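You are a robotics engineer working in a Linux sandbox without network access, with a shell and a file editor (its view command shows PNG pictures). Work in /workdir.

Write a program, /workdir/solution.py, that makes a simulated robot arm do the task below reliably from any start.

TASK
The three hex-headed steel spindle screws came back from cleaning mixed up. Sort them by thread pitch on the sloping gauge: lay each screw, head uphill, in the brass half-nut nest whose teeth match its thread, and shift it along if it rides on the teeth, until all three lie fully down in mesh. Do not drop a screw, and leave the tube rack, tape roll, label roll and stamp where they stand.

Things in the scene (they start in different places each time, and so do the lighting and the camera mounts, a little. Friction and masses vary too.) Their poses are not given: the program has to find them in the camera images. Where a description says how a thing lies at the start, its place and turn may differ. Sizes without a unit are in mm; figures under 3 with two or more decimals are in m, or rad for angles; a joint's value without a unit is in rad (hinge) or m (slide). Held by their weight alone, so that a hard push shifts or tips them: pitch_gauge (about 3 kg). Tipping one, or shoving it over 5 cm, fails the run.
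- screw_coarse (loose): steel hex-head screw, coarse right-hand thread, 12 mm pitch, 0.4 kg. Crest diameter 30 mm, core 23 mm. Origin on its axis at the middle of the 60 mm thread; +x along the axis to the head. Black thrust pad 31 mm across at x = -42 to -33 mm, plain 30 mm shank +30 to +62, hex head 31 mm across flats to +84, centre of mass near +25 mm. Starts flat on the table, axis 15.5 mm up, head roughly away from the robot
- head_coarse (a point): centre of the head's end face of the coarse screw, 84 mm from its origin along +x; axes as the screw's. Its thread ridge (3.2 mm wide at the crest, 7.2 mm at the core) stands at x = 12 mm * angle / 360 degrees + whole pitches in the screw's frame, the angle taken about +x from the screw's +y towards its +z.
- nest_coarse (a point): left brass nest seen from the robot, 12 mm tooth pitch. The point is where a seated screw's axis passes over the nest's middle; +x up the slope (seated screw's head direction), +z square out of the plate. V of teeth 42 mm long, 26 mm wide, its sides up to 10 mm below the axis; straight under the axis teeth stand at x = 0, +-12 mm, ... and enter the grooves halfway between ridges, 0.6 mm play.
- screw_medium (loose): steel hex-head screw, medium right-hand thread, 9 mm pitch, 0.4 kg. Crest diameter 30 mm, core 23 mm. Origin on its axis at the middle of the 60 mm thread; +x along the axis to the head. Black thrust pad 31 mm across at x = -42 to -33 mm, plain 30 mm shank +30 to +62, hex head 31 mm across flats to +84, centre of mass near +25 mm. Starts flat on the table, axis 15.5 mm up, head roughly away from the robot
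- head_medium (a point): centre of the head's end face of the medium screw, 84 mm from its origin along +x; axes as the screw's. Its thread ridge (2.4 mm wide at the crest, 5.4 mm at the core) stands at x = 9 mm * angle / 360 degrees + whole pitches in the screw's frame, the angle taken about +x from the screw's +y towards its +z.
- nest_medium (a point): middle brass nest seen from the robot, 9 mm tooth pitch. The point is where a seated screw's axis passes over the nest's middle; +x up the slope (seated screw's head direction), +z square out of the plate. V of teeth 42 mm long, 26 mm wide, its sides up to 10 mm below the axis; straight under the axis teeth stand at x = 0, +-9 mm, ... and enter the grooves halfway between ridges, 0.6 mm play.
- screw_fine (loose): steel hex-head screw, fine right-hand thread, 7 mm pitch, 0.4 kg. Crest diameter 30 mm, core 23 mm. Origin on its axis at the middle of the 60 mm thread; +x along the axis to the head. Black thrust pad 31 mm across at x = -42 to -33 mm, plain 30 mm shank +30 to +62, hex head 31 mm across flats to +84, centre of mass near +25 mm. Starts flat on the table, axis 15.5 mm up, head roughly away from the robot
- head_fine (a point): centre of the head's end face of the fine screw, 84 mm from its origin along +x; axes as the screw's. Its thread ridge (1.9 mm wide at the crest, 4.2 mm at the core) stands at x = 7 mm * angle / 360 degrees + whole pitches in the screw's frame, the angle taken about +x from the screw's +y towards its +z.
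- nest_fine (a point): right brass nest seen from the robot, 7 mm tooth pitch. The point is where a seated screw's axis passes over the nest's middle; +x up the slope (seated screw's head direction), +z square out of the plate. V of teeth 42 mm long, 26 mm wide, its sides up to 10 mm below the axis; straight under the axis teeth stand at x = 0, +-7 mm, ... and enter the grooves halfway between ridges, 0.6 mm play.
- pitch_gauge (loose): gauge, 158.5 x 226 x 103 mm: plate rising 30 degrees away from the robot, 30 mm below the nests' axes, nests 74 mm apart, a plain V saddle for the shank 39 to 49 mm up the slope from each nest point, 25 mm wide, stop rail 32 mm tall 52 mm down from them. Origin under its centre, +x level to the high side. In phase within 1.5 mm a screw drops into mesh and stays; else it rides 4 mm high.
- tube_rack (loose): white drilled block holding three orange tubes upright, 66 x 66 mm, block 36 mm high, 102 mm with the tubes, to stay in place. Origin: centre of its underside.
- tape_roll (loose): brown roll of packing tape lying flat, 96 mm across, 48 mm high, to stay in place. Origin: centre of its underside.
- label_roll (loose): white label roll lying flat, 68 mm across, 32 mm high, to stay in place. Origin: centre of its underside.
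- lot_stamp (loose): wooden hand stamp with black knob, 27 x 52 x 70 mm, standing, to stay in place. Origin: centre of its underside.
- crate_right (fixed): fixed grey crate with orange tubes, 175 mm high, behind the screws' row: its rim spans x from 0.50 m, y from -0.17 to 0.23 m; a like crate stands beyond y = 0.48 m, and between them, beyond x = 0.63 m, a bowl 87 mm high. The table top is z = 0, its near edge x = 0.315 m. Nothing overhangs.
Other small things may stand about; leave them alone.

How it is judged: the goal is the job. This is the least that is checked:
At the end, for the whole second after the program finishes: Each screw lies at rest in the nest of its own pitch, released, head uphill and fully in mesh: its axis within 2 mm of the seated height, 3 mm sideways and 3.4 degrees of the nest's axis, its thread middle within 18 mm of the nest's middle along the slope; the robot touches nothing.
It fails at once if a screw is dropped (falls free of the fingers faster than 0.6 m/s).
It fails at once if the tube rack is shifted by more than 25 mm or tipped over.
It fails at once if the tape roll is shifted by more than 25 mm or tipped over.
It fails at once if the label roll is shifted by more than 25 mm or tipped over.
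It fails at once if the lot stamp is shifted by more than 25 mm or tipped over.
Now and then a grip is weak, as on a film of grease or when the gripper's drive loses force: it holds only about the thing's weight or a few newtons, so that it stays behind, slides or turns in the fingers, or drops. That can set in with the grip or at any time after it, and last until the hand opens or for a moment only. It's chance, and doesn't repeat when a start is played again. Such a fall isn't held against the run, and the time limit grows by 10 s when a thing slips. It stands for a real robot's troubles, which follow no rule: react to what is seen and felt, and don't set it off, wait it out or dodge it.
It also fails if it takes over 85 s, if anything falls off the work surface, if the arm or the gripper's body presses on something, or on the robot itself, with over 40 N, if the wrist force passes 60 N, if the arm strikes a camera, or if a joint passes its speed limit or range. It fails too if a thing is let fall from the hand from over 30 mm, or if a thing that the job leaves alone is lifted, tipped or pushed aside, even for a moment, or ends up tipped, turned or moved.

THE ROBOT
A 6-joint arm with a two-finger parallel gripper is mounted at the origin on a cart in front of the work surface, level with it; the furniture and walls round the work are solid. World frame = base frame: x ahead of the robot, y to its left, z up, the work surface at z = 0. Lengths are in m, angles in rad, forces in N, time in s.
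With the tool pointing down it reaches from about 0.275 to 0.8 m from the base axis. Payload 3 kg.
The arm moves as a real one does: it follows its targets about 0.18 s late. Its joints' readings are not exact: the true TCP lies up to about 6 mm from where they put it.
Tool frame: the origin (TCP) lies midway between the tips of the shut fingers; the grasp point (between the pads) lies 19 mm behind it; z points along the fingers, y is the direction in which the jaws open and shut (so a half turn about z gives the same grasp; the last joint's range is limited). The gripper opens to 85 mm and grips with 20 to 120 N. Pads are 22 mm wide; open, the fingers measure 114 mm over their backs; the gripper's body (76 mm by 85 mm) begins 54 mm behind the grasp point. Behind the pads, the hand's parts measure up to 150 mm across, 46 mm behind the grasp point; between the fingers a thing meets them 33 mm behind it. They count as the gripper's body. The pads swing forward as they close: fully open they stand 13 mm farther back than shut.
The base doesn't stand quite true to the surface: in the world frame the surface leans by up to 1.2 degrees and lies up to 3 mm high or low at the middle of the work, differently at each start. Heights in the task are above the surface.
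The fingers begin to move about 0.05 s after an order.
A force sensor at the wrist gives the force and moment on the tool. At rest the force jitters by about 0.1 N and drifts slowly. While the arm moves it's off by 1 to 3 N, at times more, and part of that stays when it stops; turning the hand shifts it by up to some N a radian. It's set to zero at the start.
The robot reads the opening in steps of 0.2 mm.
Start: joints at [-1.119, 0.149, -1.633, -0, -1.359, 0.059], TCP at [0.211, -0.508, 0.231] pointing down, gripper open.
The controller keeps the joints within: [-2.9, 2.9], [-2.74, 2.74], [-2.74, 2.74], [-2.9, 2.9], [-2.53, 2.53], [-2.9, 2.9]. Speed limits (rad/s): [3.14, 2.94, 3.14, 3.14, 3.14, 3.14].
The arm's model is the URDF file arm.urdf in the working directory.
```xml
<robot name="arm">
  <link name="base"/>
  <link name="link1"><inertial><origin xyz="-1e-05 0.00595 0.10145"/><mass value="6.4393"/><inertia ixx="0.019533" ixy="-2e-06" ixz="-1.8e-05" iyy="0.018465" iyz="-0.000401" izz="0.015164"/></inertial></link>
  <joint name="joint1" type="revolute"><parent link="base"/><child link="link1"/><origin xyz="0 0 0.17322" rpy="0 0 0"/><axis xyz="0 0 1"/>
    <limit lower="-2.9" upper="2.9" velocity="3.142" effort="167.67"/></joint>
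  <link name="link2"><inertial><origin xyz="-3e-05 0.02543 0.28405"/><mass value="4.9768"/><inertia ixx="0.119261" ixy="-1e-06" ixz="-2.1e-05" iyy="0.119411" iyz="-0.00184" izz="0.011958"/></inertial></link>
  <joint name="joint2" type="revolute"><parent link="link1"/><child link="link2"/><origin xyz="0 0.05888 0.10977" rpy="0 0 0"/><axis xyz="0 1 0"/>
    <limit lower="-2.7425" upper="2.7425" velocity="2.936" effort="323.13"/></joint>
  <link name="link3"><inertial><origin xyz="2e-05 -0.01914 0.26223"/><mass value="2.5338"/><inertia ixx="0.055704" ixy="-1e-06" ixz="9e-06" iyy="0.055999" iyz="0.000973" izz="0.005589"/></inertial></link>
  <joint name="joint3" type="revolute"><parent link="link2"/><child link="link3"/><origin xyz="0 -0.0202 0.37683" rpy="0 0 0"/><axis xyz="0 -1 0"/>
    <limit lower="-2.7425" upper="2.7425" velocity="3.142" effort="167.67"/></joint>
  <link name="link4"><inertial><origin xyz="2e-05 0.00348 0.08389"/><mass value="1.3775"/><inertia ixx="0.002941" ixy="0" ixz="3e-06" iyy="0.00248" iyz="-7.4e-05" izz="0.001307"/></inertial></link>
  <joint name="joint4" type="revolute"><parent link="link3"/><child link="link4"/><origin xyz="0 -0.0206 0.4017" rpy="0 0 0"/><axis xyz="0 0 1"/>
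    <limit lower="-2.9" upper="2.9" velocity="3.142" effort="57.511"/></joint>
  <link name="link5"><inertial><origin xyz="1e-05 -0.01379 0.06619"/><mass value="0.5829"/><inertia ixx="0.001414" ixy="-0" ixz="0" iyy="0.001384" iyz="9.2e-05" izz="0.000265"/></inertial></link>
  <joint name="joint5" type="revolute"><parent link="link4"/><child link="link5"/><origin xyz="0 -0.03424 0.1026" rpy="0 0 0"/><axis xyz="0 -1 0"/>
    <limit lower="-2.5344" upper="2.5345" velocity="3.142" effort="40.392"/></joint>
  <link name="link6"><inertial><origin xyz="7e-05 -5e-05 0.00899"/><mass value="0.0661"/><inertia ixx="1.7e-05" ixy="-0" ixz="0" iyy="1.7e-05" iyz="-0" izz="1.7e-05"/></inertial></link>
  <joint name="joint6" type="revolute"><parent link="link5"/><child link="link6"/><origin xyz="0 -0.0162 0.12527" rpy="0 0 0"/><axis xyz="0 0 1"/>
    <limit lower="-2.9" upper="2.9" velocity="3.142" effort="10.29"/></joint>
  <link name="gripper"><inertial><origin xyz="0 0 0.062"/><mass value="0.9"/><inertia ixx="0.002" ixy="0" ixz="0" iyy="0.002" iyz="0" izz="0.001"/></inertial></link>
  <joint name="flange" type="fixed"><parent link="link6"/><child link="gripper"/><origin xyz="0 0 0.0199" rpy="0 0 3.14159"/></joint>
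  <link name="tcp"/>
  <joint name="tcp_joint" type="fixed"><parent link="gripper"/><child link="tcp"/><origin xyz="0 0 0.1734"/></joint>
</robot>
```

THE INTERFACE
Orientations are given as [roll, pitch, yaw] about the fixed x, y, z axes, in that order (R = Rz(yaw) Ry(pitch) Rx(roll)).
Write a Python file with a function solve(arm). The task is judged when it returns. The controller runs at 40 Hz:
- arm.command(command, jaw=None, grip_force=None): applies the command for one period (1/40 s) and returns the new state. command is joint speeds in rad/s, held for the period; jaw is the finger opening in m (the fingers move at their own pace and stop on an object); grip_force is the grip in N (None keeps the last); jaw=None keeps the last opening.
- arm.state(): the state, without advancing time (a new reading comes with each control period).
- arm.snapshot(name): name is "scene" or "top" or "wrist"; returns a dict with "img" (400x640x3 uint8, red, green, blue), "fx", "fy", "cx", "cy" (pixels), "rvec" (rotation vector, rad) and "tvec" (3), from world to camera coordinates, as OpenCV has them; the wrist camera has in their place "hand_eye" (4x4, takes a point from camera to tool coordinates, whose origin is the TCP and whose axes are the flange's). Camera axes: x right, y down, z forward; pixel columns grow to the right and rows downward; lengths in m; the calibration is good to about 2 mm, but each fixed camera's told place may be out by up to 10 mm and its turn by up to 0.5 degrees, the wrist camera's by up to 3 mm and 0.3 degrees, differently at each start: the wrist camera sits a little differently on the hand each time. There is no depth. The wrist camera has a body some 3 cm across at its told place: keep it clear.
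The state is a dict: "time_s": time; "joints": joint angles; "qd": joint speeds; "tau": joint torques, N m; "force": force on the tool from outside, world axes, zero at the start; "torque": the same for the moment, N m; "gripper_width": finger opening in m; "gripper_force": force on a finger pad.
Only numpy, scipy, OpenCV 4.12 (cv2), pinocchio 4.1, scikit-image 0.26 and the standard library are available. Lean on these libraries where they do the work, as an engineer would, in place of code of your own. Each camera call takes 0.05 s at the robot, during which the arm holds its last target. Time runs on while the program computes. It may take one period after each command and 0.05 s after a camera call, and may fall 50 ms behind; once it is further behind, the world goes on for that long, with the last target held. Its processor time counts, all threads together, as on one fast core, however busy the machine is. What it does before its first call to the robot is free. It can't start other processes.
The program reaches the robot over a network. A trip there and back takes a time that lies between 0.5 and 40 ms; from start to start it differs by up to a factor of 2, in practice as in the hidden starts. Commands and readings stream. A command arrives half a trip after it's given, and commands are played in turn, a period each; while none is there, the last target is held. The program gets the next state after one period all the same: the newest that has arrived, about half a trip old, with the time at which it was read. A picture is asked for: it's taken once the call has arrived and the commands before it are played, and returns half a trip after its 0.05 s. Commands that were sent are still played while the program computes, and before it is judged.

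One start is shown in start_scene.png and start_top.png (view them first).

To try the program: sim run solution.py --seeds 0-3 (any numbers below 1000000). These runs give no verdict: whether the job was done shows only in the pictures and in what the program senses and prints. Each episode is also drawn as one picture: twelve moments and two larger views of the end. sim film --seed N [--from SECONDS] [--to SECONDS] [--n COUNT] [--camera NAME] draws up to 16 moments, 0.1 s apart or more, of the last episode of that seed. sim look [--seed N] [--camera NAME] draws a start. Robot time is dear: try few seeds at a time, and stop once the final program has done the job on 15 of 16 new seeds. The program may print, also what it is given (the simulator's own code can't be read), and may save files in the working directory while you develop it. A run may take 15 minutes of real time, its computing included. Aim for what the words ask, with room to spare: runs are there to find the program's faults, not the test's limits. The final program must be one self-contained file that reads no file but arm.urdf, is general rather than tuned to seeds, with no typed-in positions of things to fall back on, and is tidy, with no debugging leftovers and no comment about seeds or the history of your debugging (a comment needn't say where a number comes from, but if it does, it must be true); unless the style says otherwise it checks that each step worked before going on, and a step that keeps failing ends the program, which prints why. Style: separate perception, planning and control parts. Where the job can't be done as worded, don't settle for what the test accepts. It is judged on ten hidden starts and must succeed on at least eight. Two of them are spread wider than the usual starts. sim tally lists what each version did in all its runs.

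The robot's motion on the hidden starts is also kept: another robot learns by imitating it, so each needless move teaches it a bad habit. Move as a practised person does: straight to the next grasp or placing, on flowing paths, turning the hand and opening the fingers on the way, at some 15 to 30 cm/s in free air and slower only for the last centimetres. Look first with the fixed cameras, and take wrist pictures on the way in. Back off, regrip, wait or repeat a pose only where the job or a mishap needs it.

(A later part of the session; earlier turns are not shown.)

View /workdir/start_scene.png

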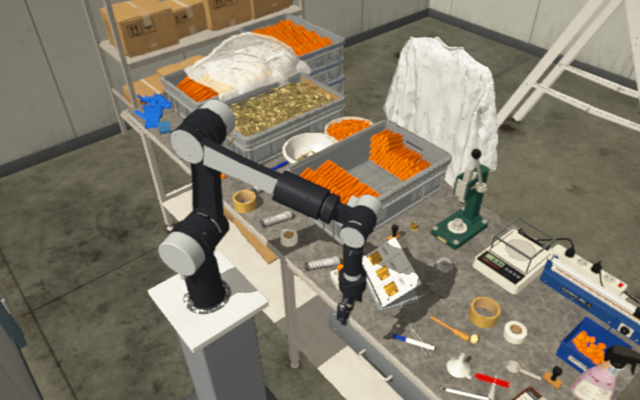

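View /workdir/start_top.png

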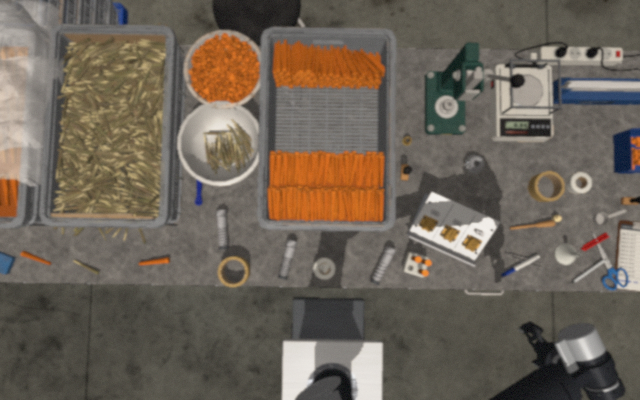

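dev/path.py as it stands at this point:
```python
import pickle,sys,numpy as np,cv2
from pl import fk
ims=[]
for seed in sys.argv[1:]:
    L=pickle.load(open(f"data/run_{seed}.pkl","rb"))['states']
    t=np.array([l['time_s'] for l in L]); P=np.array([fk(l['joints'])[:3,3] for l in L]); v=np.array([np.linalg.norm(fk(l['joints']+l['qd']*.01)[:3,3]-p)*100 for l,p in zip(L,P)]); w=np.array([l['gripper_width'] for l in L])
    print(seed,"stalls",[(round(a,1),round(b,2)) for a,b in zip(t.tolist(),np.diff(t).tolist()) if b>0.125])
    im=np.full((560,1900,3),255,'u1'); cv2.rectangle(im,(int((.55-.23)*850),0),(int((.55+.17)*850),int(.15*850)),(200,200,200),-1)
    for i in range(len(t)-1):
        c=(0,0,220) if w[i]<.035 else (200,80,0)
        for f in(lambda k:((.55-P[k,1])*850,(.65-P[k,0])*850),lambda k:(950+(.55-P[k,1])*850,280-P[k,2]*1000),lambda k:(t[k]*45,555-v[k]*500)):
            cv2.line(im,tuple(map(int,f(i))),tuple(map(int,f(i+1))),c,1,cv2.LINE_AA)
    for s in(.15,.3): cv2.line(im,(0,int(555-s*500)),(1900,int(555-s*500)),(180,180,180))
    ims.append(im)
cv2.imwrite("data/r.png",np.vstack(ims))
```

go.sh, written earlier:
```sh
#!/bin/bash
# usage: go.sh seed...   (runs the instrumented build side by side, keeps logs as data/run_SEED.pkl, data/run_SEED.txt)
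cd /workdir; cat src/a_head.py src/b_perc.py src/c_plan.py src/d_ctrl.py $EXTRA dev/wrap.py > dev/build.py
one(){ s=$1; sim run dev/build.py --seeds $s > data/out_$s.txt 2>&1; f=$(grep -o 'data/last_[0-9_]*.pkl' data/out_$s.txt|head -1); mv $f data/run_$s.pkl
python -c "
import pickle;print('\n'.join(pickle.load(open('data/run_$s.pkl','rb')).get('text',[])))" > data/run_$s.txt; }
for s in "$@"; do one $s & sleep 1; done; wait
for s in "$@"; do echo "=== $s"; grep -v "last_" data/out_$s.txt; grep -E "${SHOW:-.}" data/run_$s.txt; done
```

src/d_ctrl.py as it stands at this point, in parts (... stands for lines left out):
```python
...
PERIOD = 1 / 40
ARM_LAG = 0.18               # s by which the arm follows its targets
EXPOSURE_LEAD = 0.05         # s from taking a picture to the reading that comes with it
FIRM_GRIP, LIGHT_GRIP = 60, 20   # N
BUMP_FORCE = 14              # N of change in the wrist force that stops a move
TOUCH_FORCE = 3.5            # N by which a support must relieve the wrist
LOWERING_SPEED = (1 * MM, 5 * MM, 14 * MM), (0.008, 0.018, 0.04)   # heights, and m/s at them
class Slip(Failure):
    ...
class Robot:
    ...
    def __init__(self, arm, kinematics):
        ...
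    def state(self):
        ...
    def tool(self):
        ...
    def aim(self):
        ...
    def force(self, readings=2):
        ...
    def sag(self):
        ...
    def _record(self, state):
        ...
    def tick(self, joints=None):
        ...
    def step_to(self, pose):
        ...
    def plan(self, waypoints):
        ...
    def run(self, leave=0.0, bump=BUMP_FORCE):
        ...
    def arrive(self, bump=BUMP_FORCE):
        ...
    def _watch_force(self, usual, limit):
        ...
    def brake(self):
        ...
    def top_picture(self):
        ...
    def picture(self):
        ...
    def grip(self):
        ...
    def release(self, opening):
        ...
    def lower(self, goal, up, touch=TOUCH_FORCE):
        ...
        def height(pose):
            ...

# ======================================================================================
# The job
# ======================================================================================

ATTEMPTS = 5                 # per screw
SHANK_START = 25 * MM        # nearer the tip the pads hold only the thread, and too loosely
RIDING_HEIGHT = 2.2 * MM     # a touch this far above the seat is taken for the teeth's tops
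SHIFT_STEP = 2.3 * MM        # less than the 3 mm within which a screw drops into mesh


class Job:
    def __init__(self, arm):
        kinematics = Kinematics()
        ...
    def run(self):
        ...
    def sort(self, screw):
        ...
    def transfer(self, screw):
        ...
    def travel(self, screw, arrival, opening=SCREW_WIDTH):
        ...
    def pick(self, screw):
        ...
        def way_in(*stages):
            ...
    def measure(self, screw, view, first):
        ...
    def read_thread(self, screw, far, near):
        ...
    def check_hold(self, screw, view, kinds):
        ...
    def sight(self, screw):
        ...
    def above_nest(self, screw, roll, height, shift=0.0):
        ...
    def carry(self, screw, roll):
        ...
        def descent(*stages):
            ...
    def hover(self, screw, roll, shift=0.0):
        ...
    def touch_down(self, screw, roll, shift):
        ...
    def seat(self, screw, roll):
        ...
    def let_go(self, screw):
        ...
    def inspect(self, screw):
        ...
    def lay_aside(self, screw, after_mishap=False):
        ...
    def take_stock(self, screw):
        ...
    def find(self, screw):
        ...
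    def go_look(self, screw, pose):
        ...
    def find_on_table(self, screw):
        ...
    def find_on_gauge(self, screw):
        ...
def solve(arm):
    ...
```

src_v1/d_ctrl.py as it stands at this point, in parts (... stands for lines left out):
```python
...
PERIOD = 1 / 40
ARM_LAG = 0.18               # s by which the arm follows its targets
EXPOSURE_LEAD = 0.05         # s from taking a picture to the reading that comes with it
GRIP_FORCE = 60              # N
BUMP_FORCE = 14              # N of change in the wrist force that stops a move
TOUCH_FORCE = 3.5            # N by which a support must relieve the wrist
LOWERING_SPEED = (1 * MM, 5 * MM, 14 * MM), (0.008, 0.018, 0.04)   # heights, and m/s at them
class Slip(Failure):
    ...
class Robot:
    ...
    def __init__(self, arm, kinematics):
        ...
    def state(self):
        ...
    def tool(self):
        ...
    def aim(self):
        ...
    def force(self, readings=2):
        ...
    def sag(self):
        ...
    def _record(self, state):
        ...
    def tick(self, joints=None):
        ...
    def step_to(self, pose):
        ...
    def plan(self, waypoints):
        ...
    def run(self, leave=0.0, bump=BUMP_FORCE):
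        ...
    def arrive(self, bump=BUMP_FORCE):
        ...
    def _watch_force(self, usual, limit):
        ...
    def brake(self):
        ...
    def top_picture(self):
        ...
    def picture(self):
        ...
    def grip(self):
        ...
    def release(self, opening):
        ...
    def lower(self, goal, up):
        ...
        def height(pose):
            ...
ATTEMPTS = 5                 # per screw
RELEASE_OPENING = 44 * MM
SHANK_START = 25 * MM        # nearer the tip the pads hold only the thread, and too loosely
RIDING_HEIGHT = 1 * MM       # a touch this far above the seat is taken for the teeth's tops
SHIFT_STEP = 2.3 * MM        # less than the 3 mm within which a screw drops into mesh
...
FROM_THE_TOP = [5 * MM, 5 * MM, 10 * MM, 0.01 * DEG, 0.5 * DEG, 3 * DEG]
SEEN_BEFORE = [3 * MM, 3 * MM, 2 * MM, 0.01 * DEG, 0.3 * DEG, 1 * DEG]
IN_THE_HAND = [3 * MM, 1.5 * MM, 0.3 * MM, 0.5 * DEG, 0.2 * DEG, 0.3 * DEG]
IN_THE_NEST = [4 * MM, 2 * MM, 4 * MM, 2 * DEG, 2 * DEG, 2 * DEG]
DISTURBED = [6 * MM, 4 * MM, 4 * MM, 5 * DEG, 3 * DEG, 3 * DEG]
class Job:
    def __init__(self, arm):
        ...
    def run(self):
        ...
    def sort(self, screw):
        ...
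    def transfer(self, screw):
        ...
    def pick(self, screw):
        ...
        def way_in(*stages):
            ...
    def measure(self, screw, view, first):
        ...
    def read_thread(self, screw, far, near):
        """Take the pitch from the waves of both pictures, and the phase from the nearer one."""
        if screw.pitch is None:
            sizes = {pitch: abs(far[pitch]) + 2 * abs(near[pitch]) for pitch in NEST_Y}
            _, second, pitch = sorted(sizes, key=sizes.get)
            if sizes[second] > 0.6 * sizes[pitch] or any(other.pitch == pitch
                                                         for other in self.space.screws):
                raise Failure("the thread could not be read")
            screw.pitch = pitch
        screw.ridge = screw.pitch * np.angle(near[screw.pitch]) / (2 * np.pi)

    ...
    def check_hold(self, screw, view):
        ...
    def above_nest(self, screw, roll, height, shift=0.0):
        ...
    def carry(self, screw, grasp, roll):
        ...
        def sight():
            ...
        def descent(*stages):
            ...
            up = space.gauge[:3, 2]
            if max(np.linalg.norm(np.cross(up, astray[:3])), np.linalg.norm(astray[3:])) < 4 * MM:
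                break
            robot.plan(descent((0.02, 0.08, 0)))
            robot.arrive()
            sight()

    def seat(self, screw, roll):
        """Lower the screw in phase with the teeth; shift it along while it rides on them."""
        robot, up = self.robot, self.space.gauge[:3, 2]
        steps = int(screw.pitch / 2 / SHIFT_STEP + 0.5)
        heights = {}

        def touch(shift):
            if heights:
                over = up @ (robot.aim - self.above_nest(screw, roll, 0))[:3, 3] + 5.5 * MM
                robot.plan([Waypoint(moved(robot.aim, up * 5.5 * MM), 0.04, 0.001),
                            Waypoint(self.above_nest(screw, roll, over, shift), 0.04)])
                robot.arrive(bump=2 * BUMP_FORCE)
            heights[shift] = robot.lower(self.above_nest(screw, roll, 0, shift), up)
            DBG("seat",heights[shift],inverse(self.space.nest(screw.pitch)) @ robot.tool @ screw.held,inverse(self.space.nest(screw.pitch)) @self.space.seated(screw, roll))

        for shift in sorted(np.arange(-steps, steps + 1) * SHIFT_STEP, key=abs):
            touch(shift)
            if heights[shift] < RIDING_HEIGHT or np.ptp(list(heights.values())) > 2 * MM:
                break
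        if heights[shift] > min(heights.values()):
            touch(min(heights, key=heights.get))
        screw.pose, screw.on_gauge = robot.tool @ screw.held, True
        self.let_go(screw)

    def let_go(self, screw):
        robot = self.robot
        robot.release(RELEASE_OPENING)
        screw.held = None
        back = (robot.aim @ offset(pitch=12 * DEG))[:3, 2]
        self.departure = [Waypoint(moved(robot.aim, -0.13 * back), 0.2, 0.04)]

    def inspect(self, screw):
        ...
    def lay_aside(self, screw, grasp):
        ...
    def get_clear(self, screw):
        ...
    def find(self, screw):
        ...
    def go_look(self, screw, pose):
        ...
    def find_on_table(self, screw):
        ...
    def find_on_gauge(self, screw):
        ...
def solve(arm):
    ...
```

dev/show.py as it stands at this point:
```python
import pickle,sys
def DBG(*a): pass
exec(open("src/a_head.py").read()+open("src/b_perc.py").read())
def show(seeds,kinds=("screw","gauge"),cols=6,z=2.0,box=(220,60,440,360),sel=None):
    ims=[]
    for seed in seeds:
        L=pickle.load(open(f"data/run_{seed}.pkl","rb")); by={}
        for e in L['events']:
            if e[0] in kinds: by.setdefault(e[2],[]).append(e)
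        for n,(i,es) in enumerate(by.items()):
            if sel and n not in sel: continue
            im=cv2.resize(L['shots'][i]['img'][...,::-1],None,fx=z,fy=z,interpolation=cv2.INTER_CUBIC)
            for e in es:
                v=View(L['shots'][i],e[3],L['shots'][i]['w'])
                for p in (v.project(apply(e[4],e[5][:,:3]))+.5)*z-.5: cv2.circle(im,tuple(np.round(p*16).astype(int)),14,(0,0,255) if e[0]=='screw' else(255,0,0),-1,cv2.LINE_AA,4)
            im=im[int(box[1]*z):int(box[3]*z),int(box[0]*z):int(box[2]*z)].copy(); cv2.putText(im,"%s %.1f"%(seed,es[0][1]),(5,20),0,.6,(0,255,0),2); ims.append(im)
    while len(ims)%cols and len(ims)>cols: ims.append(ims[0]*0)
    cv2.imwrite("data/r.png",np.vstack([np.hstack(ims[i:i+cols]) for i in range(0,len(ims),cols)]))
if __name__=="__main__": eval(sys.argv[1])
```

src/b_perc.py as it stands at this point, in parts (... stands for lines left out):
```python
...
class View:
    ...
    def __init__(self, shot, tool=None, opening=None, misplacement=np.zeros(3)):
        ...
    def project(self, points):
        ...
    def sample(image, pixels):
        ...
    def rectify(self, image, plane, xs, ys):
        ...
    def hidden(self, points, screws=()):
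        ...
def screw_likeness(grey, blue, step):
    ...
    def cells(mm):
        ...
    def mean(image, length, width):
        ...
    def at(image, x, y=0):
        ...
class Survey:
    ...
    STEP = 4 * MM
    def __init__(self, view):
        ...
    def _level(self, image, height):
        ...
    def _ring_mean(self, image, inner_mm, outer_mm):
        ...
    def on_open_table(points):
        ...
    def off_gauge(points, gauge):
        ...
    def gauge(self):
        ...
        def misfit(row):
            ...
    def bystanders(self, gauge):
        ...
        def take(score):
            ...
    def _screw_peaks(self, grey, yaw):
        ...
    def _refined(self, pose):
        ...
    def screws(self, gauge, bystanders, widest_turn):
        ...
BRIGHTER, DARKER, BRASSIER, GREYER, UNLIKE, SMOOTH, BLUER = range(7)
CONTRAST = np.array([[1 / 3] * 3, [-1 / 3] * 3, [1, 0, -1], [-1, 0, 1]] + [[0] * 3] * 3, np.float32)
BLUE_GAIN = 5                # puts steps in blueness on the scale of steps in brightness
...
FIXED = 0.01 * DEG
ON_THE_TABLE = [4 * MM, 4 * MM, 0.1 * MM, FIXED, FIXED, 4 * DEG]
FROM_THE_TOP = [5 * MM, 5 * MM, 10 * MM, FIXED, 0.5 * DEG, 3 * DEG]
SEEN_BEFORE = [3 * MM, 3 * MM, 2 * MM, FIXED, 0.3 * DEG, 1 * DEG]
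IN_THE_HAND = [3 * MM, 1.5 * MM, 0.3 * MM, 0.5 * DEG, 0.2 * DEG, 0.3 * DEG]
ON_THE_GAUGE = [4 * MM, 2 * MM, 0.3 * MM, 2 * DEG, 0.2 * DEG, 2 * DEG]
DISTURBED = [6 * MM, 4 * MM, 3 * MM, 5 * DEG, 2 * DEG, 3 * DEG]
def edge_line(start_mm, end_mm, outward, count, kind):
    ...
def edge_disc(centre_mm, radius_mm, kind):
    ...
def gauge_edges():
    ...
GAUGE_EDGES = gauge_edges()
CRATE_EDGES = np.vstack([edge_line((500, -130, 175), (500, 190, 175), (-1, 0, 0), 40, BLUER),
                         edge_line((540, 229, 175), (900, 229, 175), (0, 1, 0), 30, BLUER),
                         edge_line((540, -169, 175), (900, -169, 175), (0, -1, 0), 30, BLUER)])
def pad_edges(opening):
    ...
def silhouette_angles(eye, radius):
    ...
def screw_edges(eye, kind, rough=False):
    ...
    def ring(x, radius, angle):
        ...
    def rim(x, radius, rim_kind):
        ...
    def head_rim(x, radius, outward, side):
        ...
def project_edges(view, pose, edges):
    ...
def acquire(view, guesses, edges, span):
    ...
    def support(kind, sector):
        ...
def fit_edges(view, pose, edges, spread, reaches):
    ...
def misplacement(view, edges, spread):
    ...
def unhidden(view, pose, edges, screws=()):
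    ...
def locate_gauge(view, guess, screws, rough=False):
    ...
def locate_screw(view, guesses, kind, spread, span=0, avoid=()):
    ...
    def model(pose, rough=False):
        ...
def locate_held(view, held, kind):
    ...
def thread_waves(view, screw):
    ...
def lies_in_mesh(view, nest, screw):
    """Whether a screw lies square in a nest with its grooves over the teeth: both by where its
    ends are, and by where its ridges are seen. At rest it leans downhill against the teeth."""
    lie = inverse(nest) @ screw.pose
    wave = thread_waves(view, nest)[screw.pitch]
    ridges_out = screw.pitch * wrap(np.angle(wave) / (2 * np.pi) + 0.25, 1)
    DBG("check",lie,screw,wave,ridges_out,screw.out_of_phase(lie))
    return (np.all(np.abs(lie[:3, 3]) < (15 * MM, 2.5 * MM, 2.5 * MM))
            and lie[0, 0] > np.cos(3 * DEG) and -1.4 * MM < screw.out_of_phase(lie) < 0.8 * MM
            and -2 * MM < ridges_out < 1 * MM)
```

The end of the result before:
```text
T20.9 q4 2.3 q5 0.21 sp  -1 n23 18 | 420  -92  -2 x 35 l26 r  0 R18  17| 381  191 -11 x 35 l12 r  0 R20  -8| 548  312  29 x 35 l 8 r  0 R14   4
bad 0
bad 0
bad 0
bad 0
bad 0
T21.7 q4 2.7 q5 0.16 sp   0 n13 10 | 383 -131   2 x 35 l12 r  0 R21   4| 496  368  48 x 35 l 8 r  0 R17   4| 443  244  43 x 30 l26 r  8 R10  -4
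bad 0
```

```bash
cd /workdir; time SHOW="calib|survey|grip|seat|check|held|spot|found" dev/go.sh 2 5; grep -h "grasp" data/run_2.txt data/run_5.txt | cut -c1-90
```

```text
=== 2
seed 2: ran (32.33 s, 0.28 s of it while the program computed)
  peaks (forces smoothed over 0.04 s; joint_speed as a share of its limit): {'wrist_N': 11.73, 'joint_speed': 0.43}
  printed:
    7.7 s: the screw of 9 mm pitch lies in mesh.
    16.4 s: the screw of 12 mm pitch lies in mesh.
    30.5 s: the screw of 7 mm pitch lies in mesh.
seed 2 drawn, picture: /workdir/pics/film_19_2.png
1 run
  0.00  1.47 calib  [-0.91240307  0.35102403  1.71484003] 1.000
  0.00  1.52 calib  [ 9.02149656e+00 -1.04655889e+00  7.57912904e-04] 1.000
  0.00  2.16 survey [ 388.5  173.8   15.5 |   0.0  -0.0 -17.3] [ 420.5 -168.2   15.5 |  -0.0  -0.0 -27.8] [ 447.5  255.3   15.5 |   0.0  -0.0  14.2] G[ 502.3 -347.4   70.0 |   0.0 -30.0 -37.7]
  3.88  2.94 grip   w=27.7 f=59 F=[0.1 1.1 0.1] [ -34.8    0.2   -8.3 | 180.0  -3.0  -0.0]
  4.30  3.10 held   [ -35.5    0.5   -8.6 | 180.0  -3.0  -0.1]
  5.32  3.20 held   [ -35.5    0.3   -8.6 | 179.9  -3.0  -0.1]
  5.96  3.37 held   [ -35.6    0.2   -8.7 | 179.9  -3.0  -0.2]
  6.90  3.45 seat   h=1.5 at [  -0.8   -0.9    1.1 |  -0.1  -0.1  -0.1] wanted [  -1.8    0.0    0.0 |  -0.1  -0.0   0.0]
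  7.60  3.62 check  [  -3.0    0.1    0.3 |  -0.5  -0.1  -0.0] p=9 ridge=-0.46 wave=0.38 e=-1.03 ends=-1.23
 11.38  3.97 grip   w=27.7 f=59 F=[-0.2  0.   0.5] [ -34.2    0.2  -13.7 | 180.0 -12.0  -0.0]
 11.80  4.12 held   [ -34.3    0.6  -13.9 | 179.9 -12.0  -0.0]
 13.84  4.27 held   [ -34.3    0.2  -14.0 | 179.9 -12.0  -0.0]
 14.56  4.34 held   [ -34.4    0.2  -14.0 | 179.9 -12.0  -0.1]
 15.60  4.42 seat   h=0.2 at [  -4.1   -0.7   -0.3 |  -4.2  -0.0   0.0] wanted [  -3.2   -0.0    0.0 |  -4.1  -0.0   0.0]
 16.30  4.53 check  [  -3.5    0.2   -0.0 |  -4.3  -0.0  -0.4] p=12 ridge=0.07 wave=0.26 e=-1.75 ends=-0.28
 20.32  4.95 grip   w=27.7 f=59 F=[-0.6  0.8 -0.4] [ -34.3    0.0  -13.7 | -172.0 -12.0   0.0]
 20.74  5.27 held   [ -34.2    0.3  -13.8 | -172.1 -12.0   0.0]
 23.82  5.43 held   [ -34.9    0.2  -14.0 | -172.2 -12.0   0.0]
 24.56  5.49 held   [ -34.9    0.1  -14.0 | -172.2 -12.0   0.0]
 25.39  5.55 seat   h=2.3 at [  -0.9   -0.0    1.6 |  11.8  -0.1   0.0] wanted [  -1.4    0.0   -0.0 |  11.8  -0.0   0.0]
 26.02  5.61 held   [ -34.9    0.1  -14.1 | -172.3 -11.9   0.0]
 26.90  5.67 seat   h=2.4 at [  -0.7    0.7    1.8 |  11.8   0.0   0.1] wanted [  -1.4    0.0    0.0 |  11.7  -0.0   0.0]
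 27.52  5.75 held   [ -34.9    0.0  -14.1 | -172.3 -11.9   0.0]
 28.21  5.81 seat   h=5.9 at [  -4.0    0.1    4.8 |  11.8   0.1   0.1] wanted [  -1.4    0.0   -0.0 |  11.7  -0.0   0.0]
 28.78  5.89 held   [ -34.9    0.0  -14.1 | -172.4 -11.9   0.1]
 29.74  5.97 seat   h=1.8 at [  -0.9   -0.3    1.3 |  11.7   0.0  -0.0] wanted [  -1.4   -0.0    0.0 |  11.6   0.0   0.0]
 30.44  6.07 check  [  -1.8    0.1    0.1 |  10.8  -0.0   0.0] p=7 ridge=-0.08 wave=0.32 e=-1.26 ends=-0.31
=== 5
seed 5: ran (29.51 s, 0.27 s of it while the program computed)
  peaks (forces smoothed over 0.04 s; joint_speed as a share of its limit): {'wrist_N': 16.44, 'joint_speed': 0.32}
  printed:
    8.7 s: the screw of 7 mm pitch lies in mesh.
    17.4 s: the screw of 12 mm pitch lies in mesh.
    27.7 s: the screw of 9 mm pitch lies in mesh.
seed 5 drawn, picture: /workdir/pics/film_20_5.png
1 run
  0.00  1.64 calib  [3.401233   0.66813062 2.63077326] 0.986
  0.00  1.69 calib  [ 2.1844292  -3.23341115 -0.00617031] 0.950
  0.00  2.36 survey [ 398.9  141.4   15.5 |  -0.0  -0.0 -12.8] [ 502.1  282.7   15.5 |  -0.0  -0.0   1.0] [ 398.6 -104.4   15.5 |   0.0   0.0   9.8] G[ 524.1 -318.3   70.0 |   0.0 -30.0 -32.4]
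  4.09  3.00 grip   w=27.7 f=59 F=[-1.5 -1.8 -0.8] [ -33.9   -0.2  -13.6 | -180.0 -12.0   0.0]
  4.52  3.26 held   [ -34.1    0.3  -13.8 | 179.9 -11.9   0.1]
  6.00  3.38 held   [ -34.0    0.4  -13.9 | 179.9 -11.9   0.1]
  6.63  3.61 held   [ -34.0    0.4  -14.0 | 179.8 -11.9   0.0]
  7.97  3.73 seat   h=-1.6 at [  -1.2   -0.2   -2.0 |   3.8  -0.1   0.0] wanted [  -1.8    0.0    0.0 |   3.8   0.0   0.0]
  8.68  3.82 check  [  -2.1   -0.0    0.0 |   4.1   0.0  -0.0] p=7 ridge=0.13 wave=0.36 e=-0.93 ends=-0.31
 12.39  4.16 grip   w=27.7 f=59 F=[-1.7 -1.4 -1.1] [ -34.2    0.1  -13.7 | 172.0 -12.0   0.0]
 12.82  4.34 held   [ -34.2    0.0  -13.8 | 172.0 -12.0   0.0]
 14.76  4.44 held   [ -33.7    0.2  -13.8 | 172.0 -12.0   0.0]
 15.47  4.52 held   [ -33.7    0.1  -13.9 | 172.0 -11.9  -0.0]
 16.69  4.60 seat   h=-0.8 at [  -2.4    0.3   -1.1 |   4.1  -0.1  -0.0] wanted [  -3.1   -0.0    0.0 |   4.0   0.0  -0.0]
 17.39  4.68 check  [  -3.4    0.2    0.0 |   3.8   0.0  -0.3] p=12 ridge=0.20 wave=0.49 e=-0.81 ends=-0.34
 21.77  5.24 grip   w=27.3 f=61 F=[-2.6  1.4  9.1] [ -35.1    0.0   -4.5 | -160.0  -3.0  -0.0]
 22.20  5.49 held   [ -35.6    0.2   -4.8 | -160.0  -3.0   0.0]
 25.12  5.66 held   [ -35.2    0.3   -4.5 | -160.0  -3.1   0.1]
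 25.80  5.73 held   [ -35.2    0.1   -4.6 | -159.9  -3.1   0.2]
 26.91  5.81 seat   h=0.1 at [  -0.9   -0.3   -0.2 |  20.0  -0.1  -0.0] wanted [  -1.7   -0.0   -0.0 |  20.1   0.0   0.0]
 27.61  5.90 check  [  -2.4    0.3    0.4 |  19.1   0.2  -0.3] p=9 ridge=-0.07 wave=0.37 e=-1.22 ends=-0.67
  0.00  2.19 grasp  x=35 lean=12 roll=4 d=8.0 w=46 room=14.8 cost=0.6
  0.00  2.31 grasp  x=35 lean=3 roll=0 d=8.0 w=46 room=6.5 cost=8.4
  0.00  2.35 grasp  x=35 lean=16 roll=-4 d=8.0 w=46 room=14.1 cost=2.0
  0.00  2.47 grasp  x=35 lean=3 roll=0 d=8.0 w=46 room=6.5 cost=8.4
  2.17  2.81 grasp  x=35 lean=3 roll=0 d=8.0 w=46 room=6.6 cost=8.1
  7.60  3.64 grasp  x=35 lean=12 roll=0 d=8.0 w=46 room=13.0 cost=0.6
  9.77  3.86 grasp  x=35 lean=12 roll=0 d=8.0 w=46 room=16.0 cost=0.4
 16.30  4.56 grasp  x=35 lean=12 roll=-8 d=8.0 w=46 room=12.9 cost=1.4
 18.69  4.81 grasp  x=35 lean=12 roll=-8 d=8.0 w=46 room=11.6 cost=2.0
  0.00  2.41 grasp  x=30 lean=12 roll=4 d=8.0 w=46 room=12.2 cost=2.1
  0.00  2.48 grasp  x=35 lean=8 roll=-16 d=5.3 w=46 room=13.2 cost=4.0
  0.00  2.51 grasp  x=35 lean=12 roll=-4 d=8.0 w=46 room=13.6 cost=0.7
  0.00  2.54 grasp  x=35 lean=12 roll=-4 d=8.0 w=46 room=13.6 cost=0.7
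  2.41  2.86 grasp  x=35 lean=12 roll=0 d=8.0 w=46 room=13.4 cost=0.5
  8.68  3.86 grasp  x=35 lean=12 roll=8 d=8.0 w=46 room=11.8 cost=1.9
 10.79  4.05 grasp  x=35 lean=12 roll=8 d=8.0 w=46 room=13.3 cost=1.3
 17.39  4.79 grasp  x=35 lean=3 roll=-20 d=4.3 w=46 room=15.0 cost=7.2
 20.10  5.10 grasp  x=35 lean=3 roll=-20 d=4.3 w=46 room=13.3 cost=7.3

real	6m45.428s
user	0m1.172s
sys	0m0.212s
```

```bash
cd /workdir; python - <<'E'
exec(open('dev/ed.py').read())
s=open('src/d_ctrl.py').read()
s=sub(s,"RIDING_HEIGHT = 2.2 * MM ","RIDING_HEIGHT = 3.3 * MM ")
s=sub(s,'''        """Take the pitch from the waves of both pictures, and the phase from the nearer one."""''','''        """Take the pitch from the waves of both pictures, and the phase from the nearer one. It
        is one of six, depending on the flat that the head lies on."""''')
s=sub(s,"screw.ridge = screw.pitch * np.angle(near[screw.pitch]) / (2 * np.pi)","screw.ridge = screw.pitch / 6 * round(np.angle(near[screw.pitch]) / (np.pi / 3))")
s=between(s,"    def seat(self","    def let_go",'''    def seat(self, screw, roll):
        """Lower the screw in phase with the teeth. While it rides on them, sight it again and
        then shift it along. One that was taken from the gauge is tried until it is felt to lie
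        lower in one place than in another. If it slips out this low, it falls into the nest."""
        def touch(shift):
            if heights:
                self.hover(screw, roll, shift)
            screw.pose = self.space.seated(screw, roll) @ offset(x=shift)
            heights.append(self.touch_down(screw, roll, shift))

        steps = round(screw.pitch / 2 / SHIFT_STEP)
        shifts = sorted(np.arange(-steps, steps + 1) * SHIFT_STEP, key=abs)
        heights, low_enough = [], -np.inf
        if not screw.on_gauge:
            shifts, low_enough, screw.on_gauge = [0.0] + shifts, RIDING_HEIGHT, True
        with contextlib.suppress(Slip):
            for shift in shifts:
                touch(shift)
                if heights[-1] < low_enough or np.ptp(heights) > 2.5 * MM:
                    break
            if heights[-1] > min(heights):
                touch(shifts[np.argmin(heights)])
        self.let_go(screw)

''')
open('src/d_ctrl.py','w').write(s)
s=open('src/b_perc.py').read()
s=sub(s,'''    ridges_out = screw.pitch * wrap(np.angle(wave) / (2 * np.pi) + 0.25, 1)
''','''    ridges_out = screw.pitch * wrap(np.angle(wave) / (2 * np.pi) + 0.25, 1)
''')
s=sub(s,"and -2 * MM < ridges_out < 1 * MM)","and abs(ridges_out + 0.9 * MM) < screw.pitch / 4)")
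open('src/b_perc.py','w').write(s)
E
python dev/path.py 2 5; cp data/r.png data/r2.png; python dev/show.py "show([5],z=1.5,box=(200,70,480,350),cols=6)"
```

View /workdir/data/r2.png

View /workdir/data/r.png

```text
2 stalls [(2.2, 0.14)]
5 stalls [(20.1, 0.13)]
```

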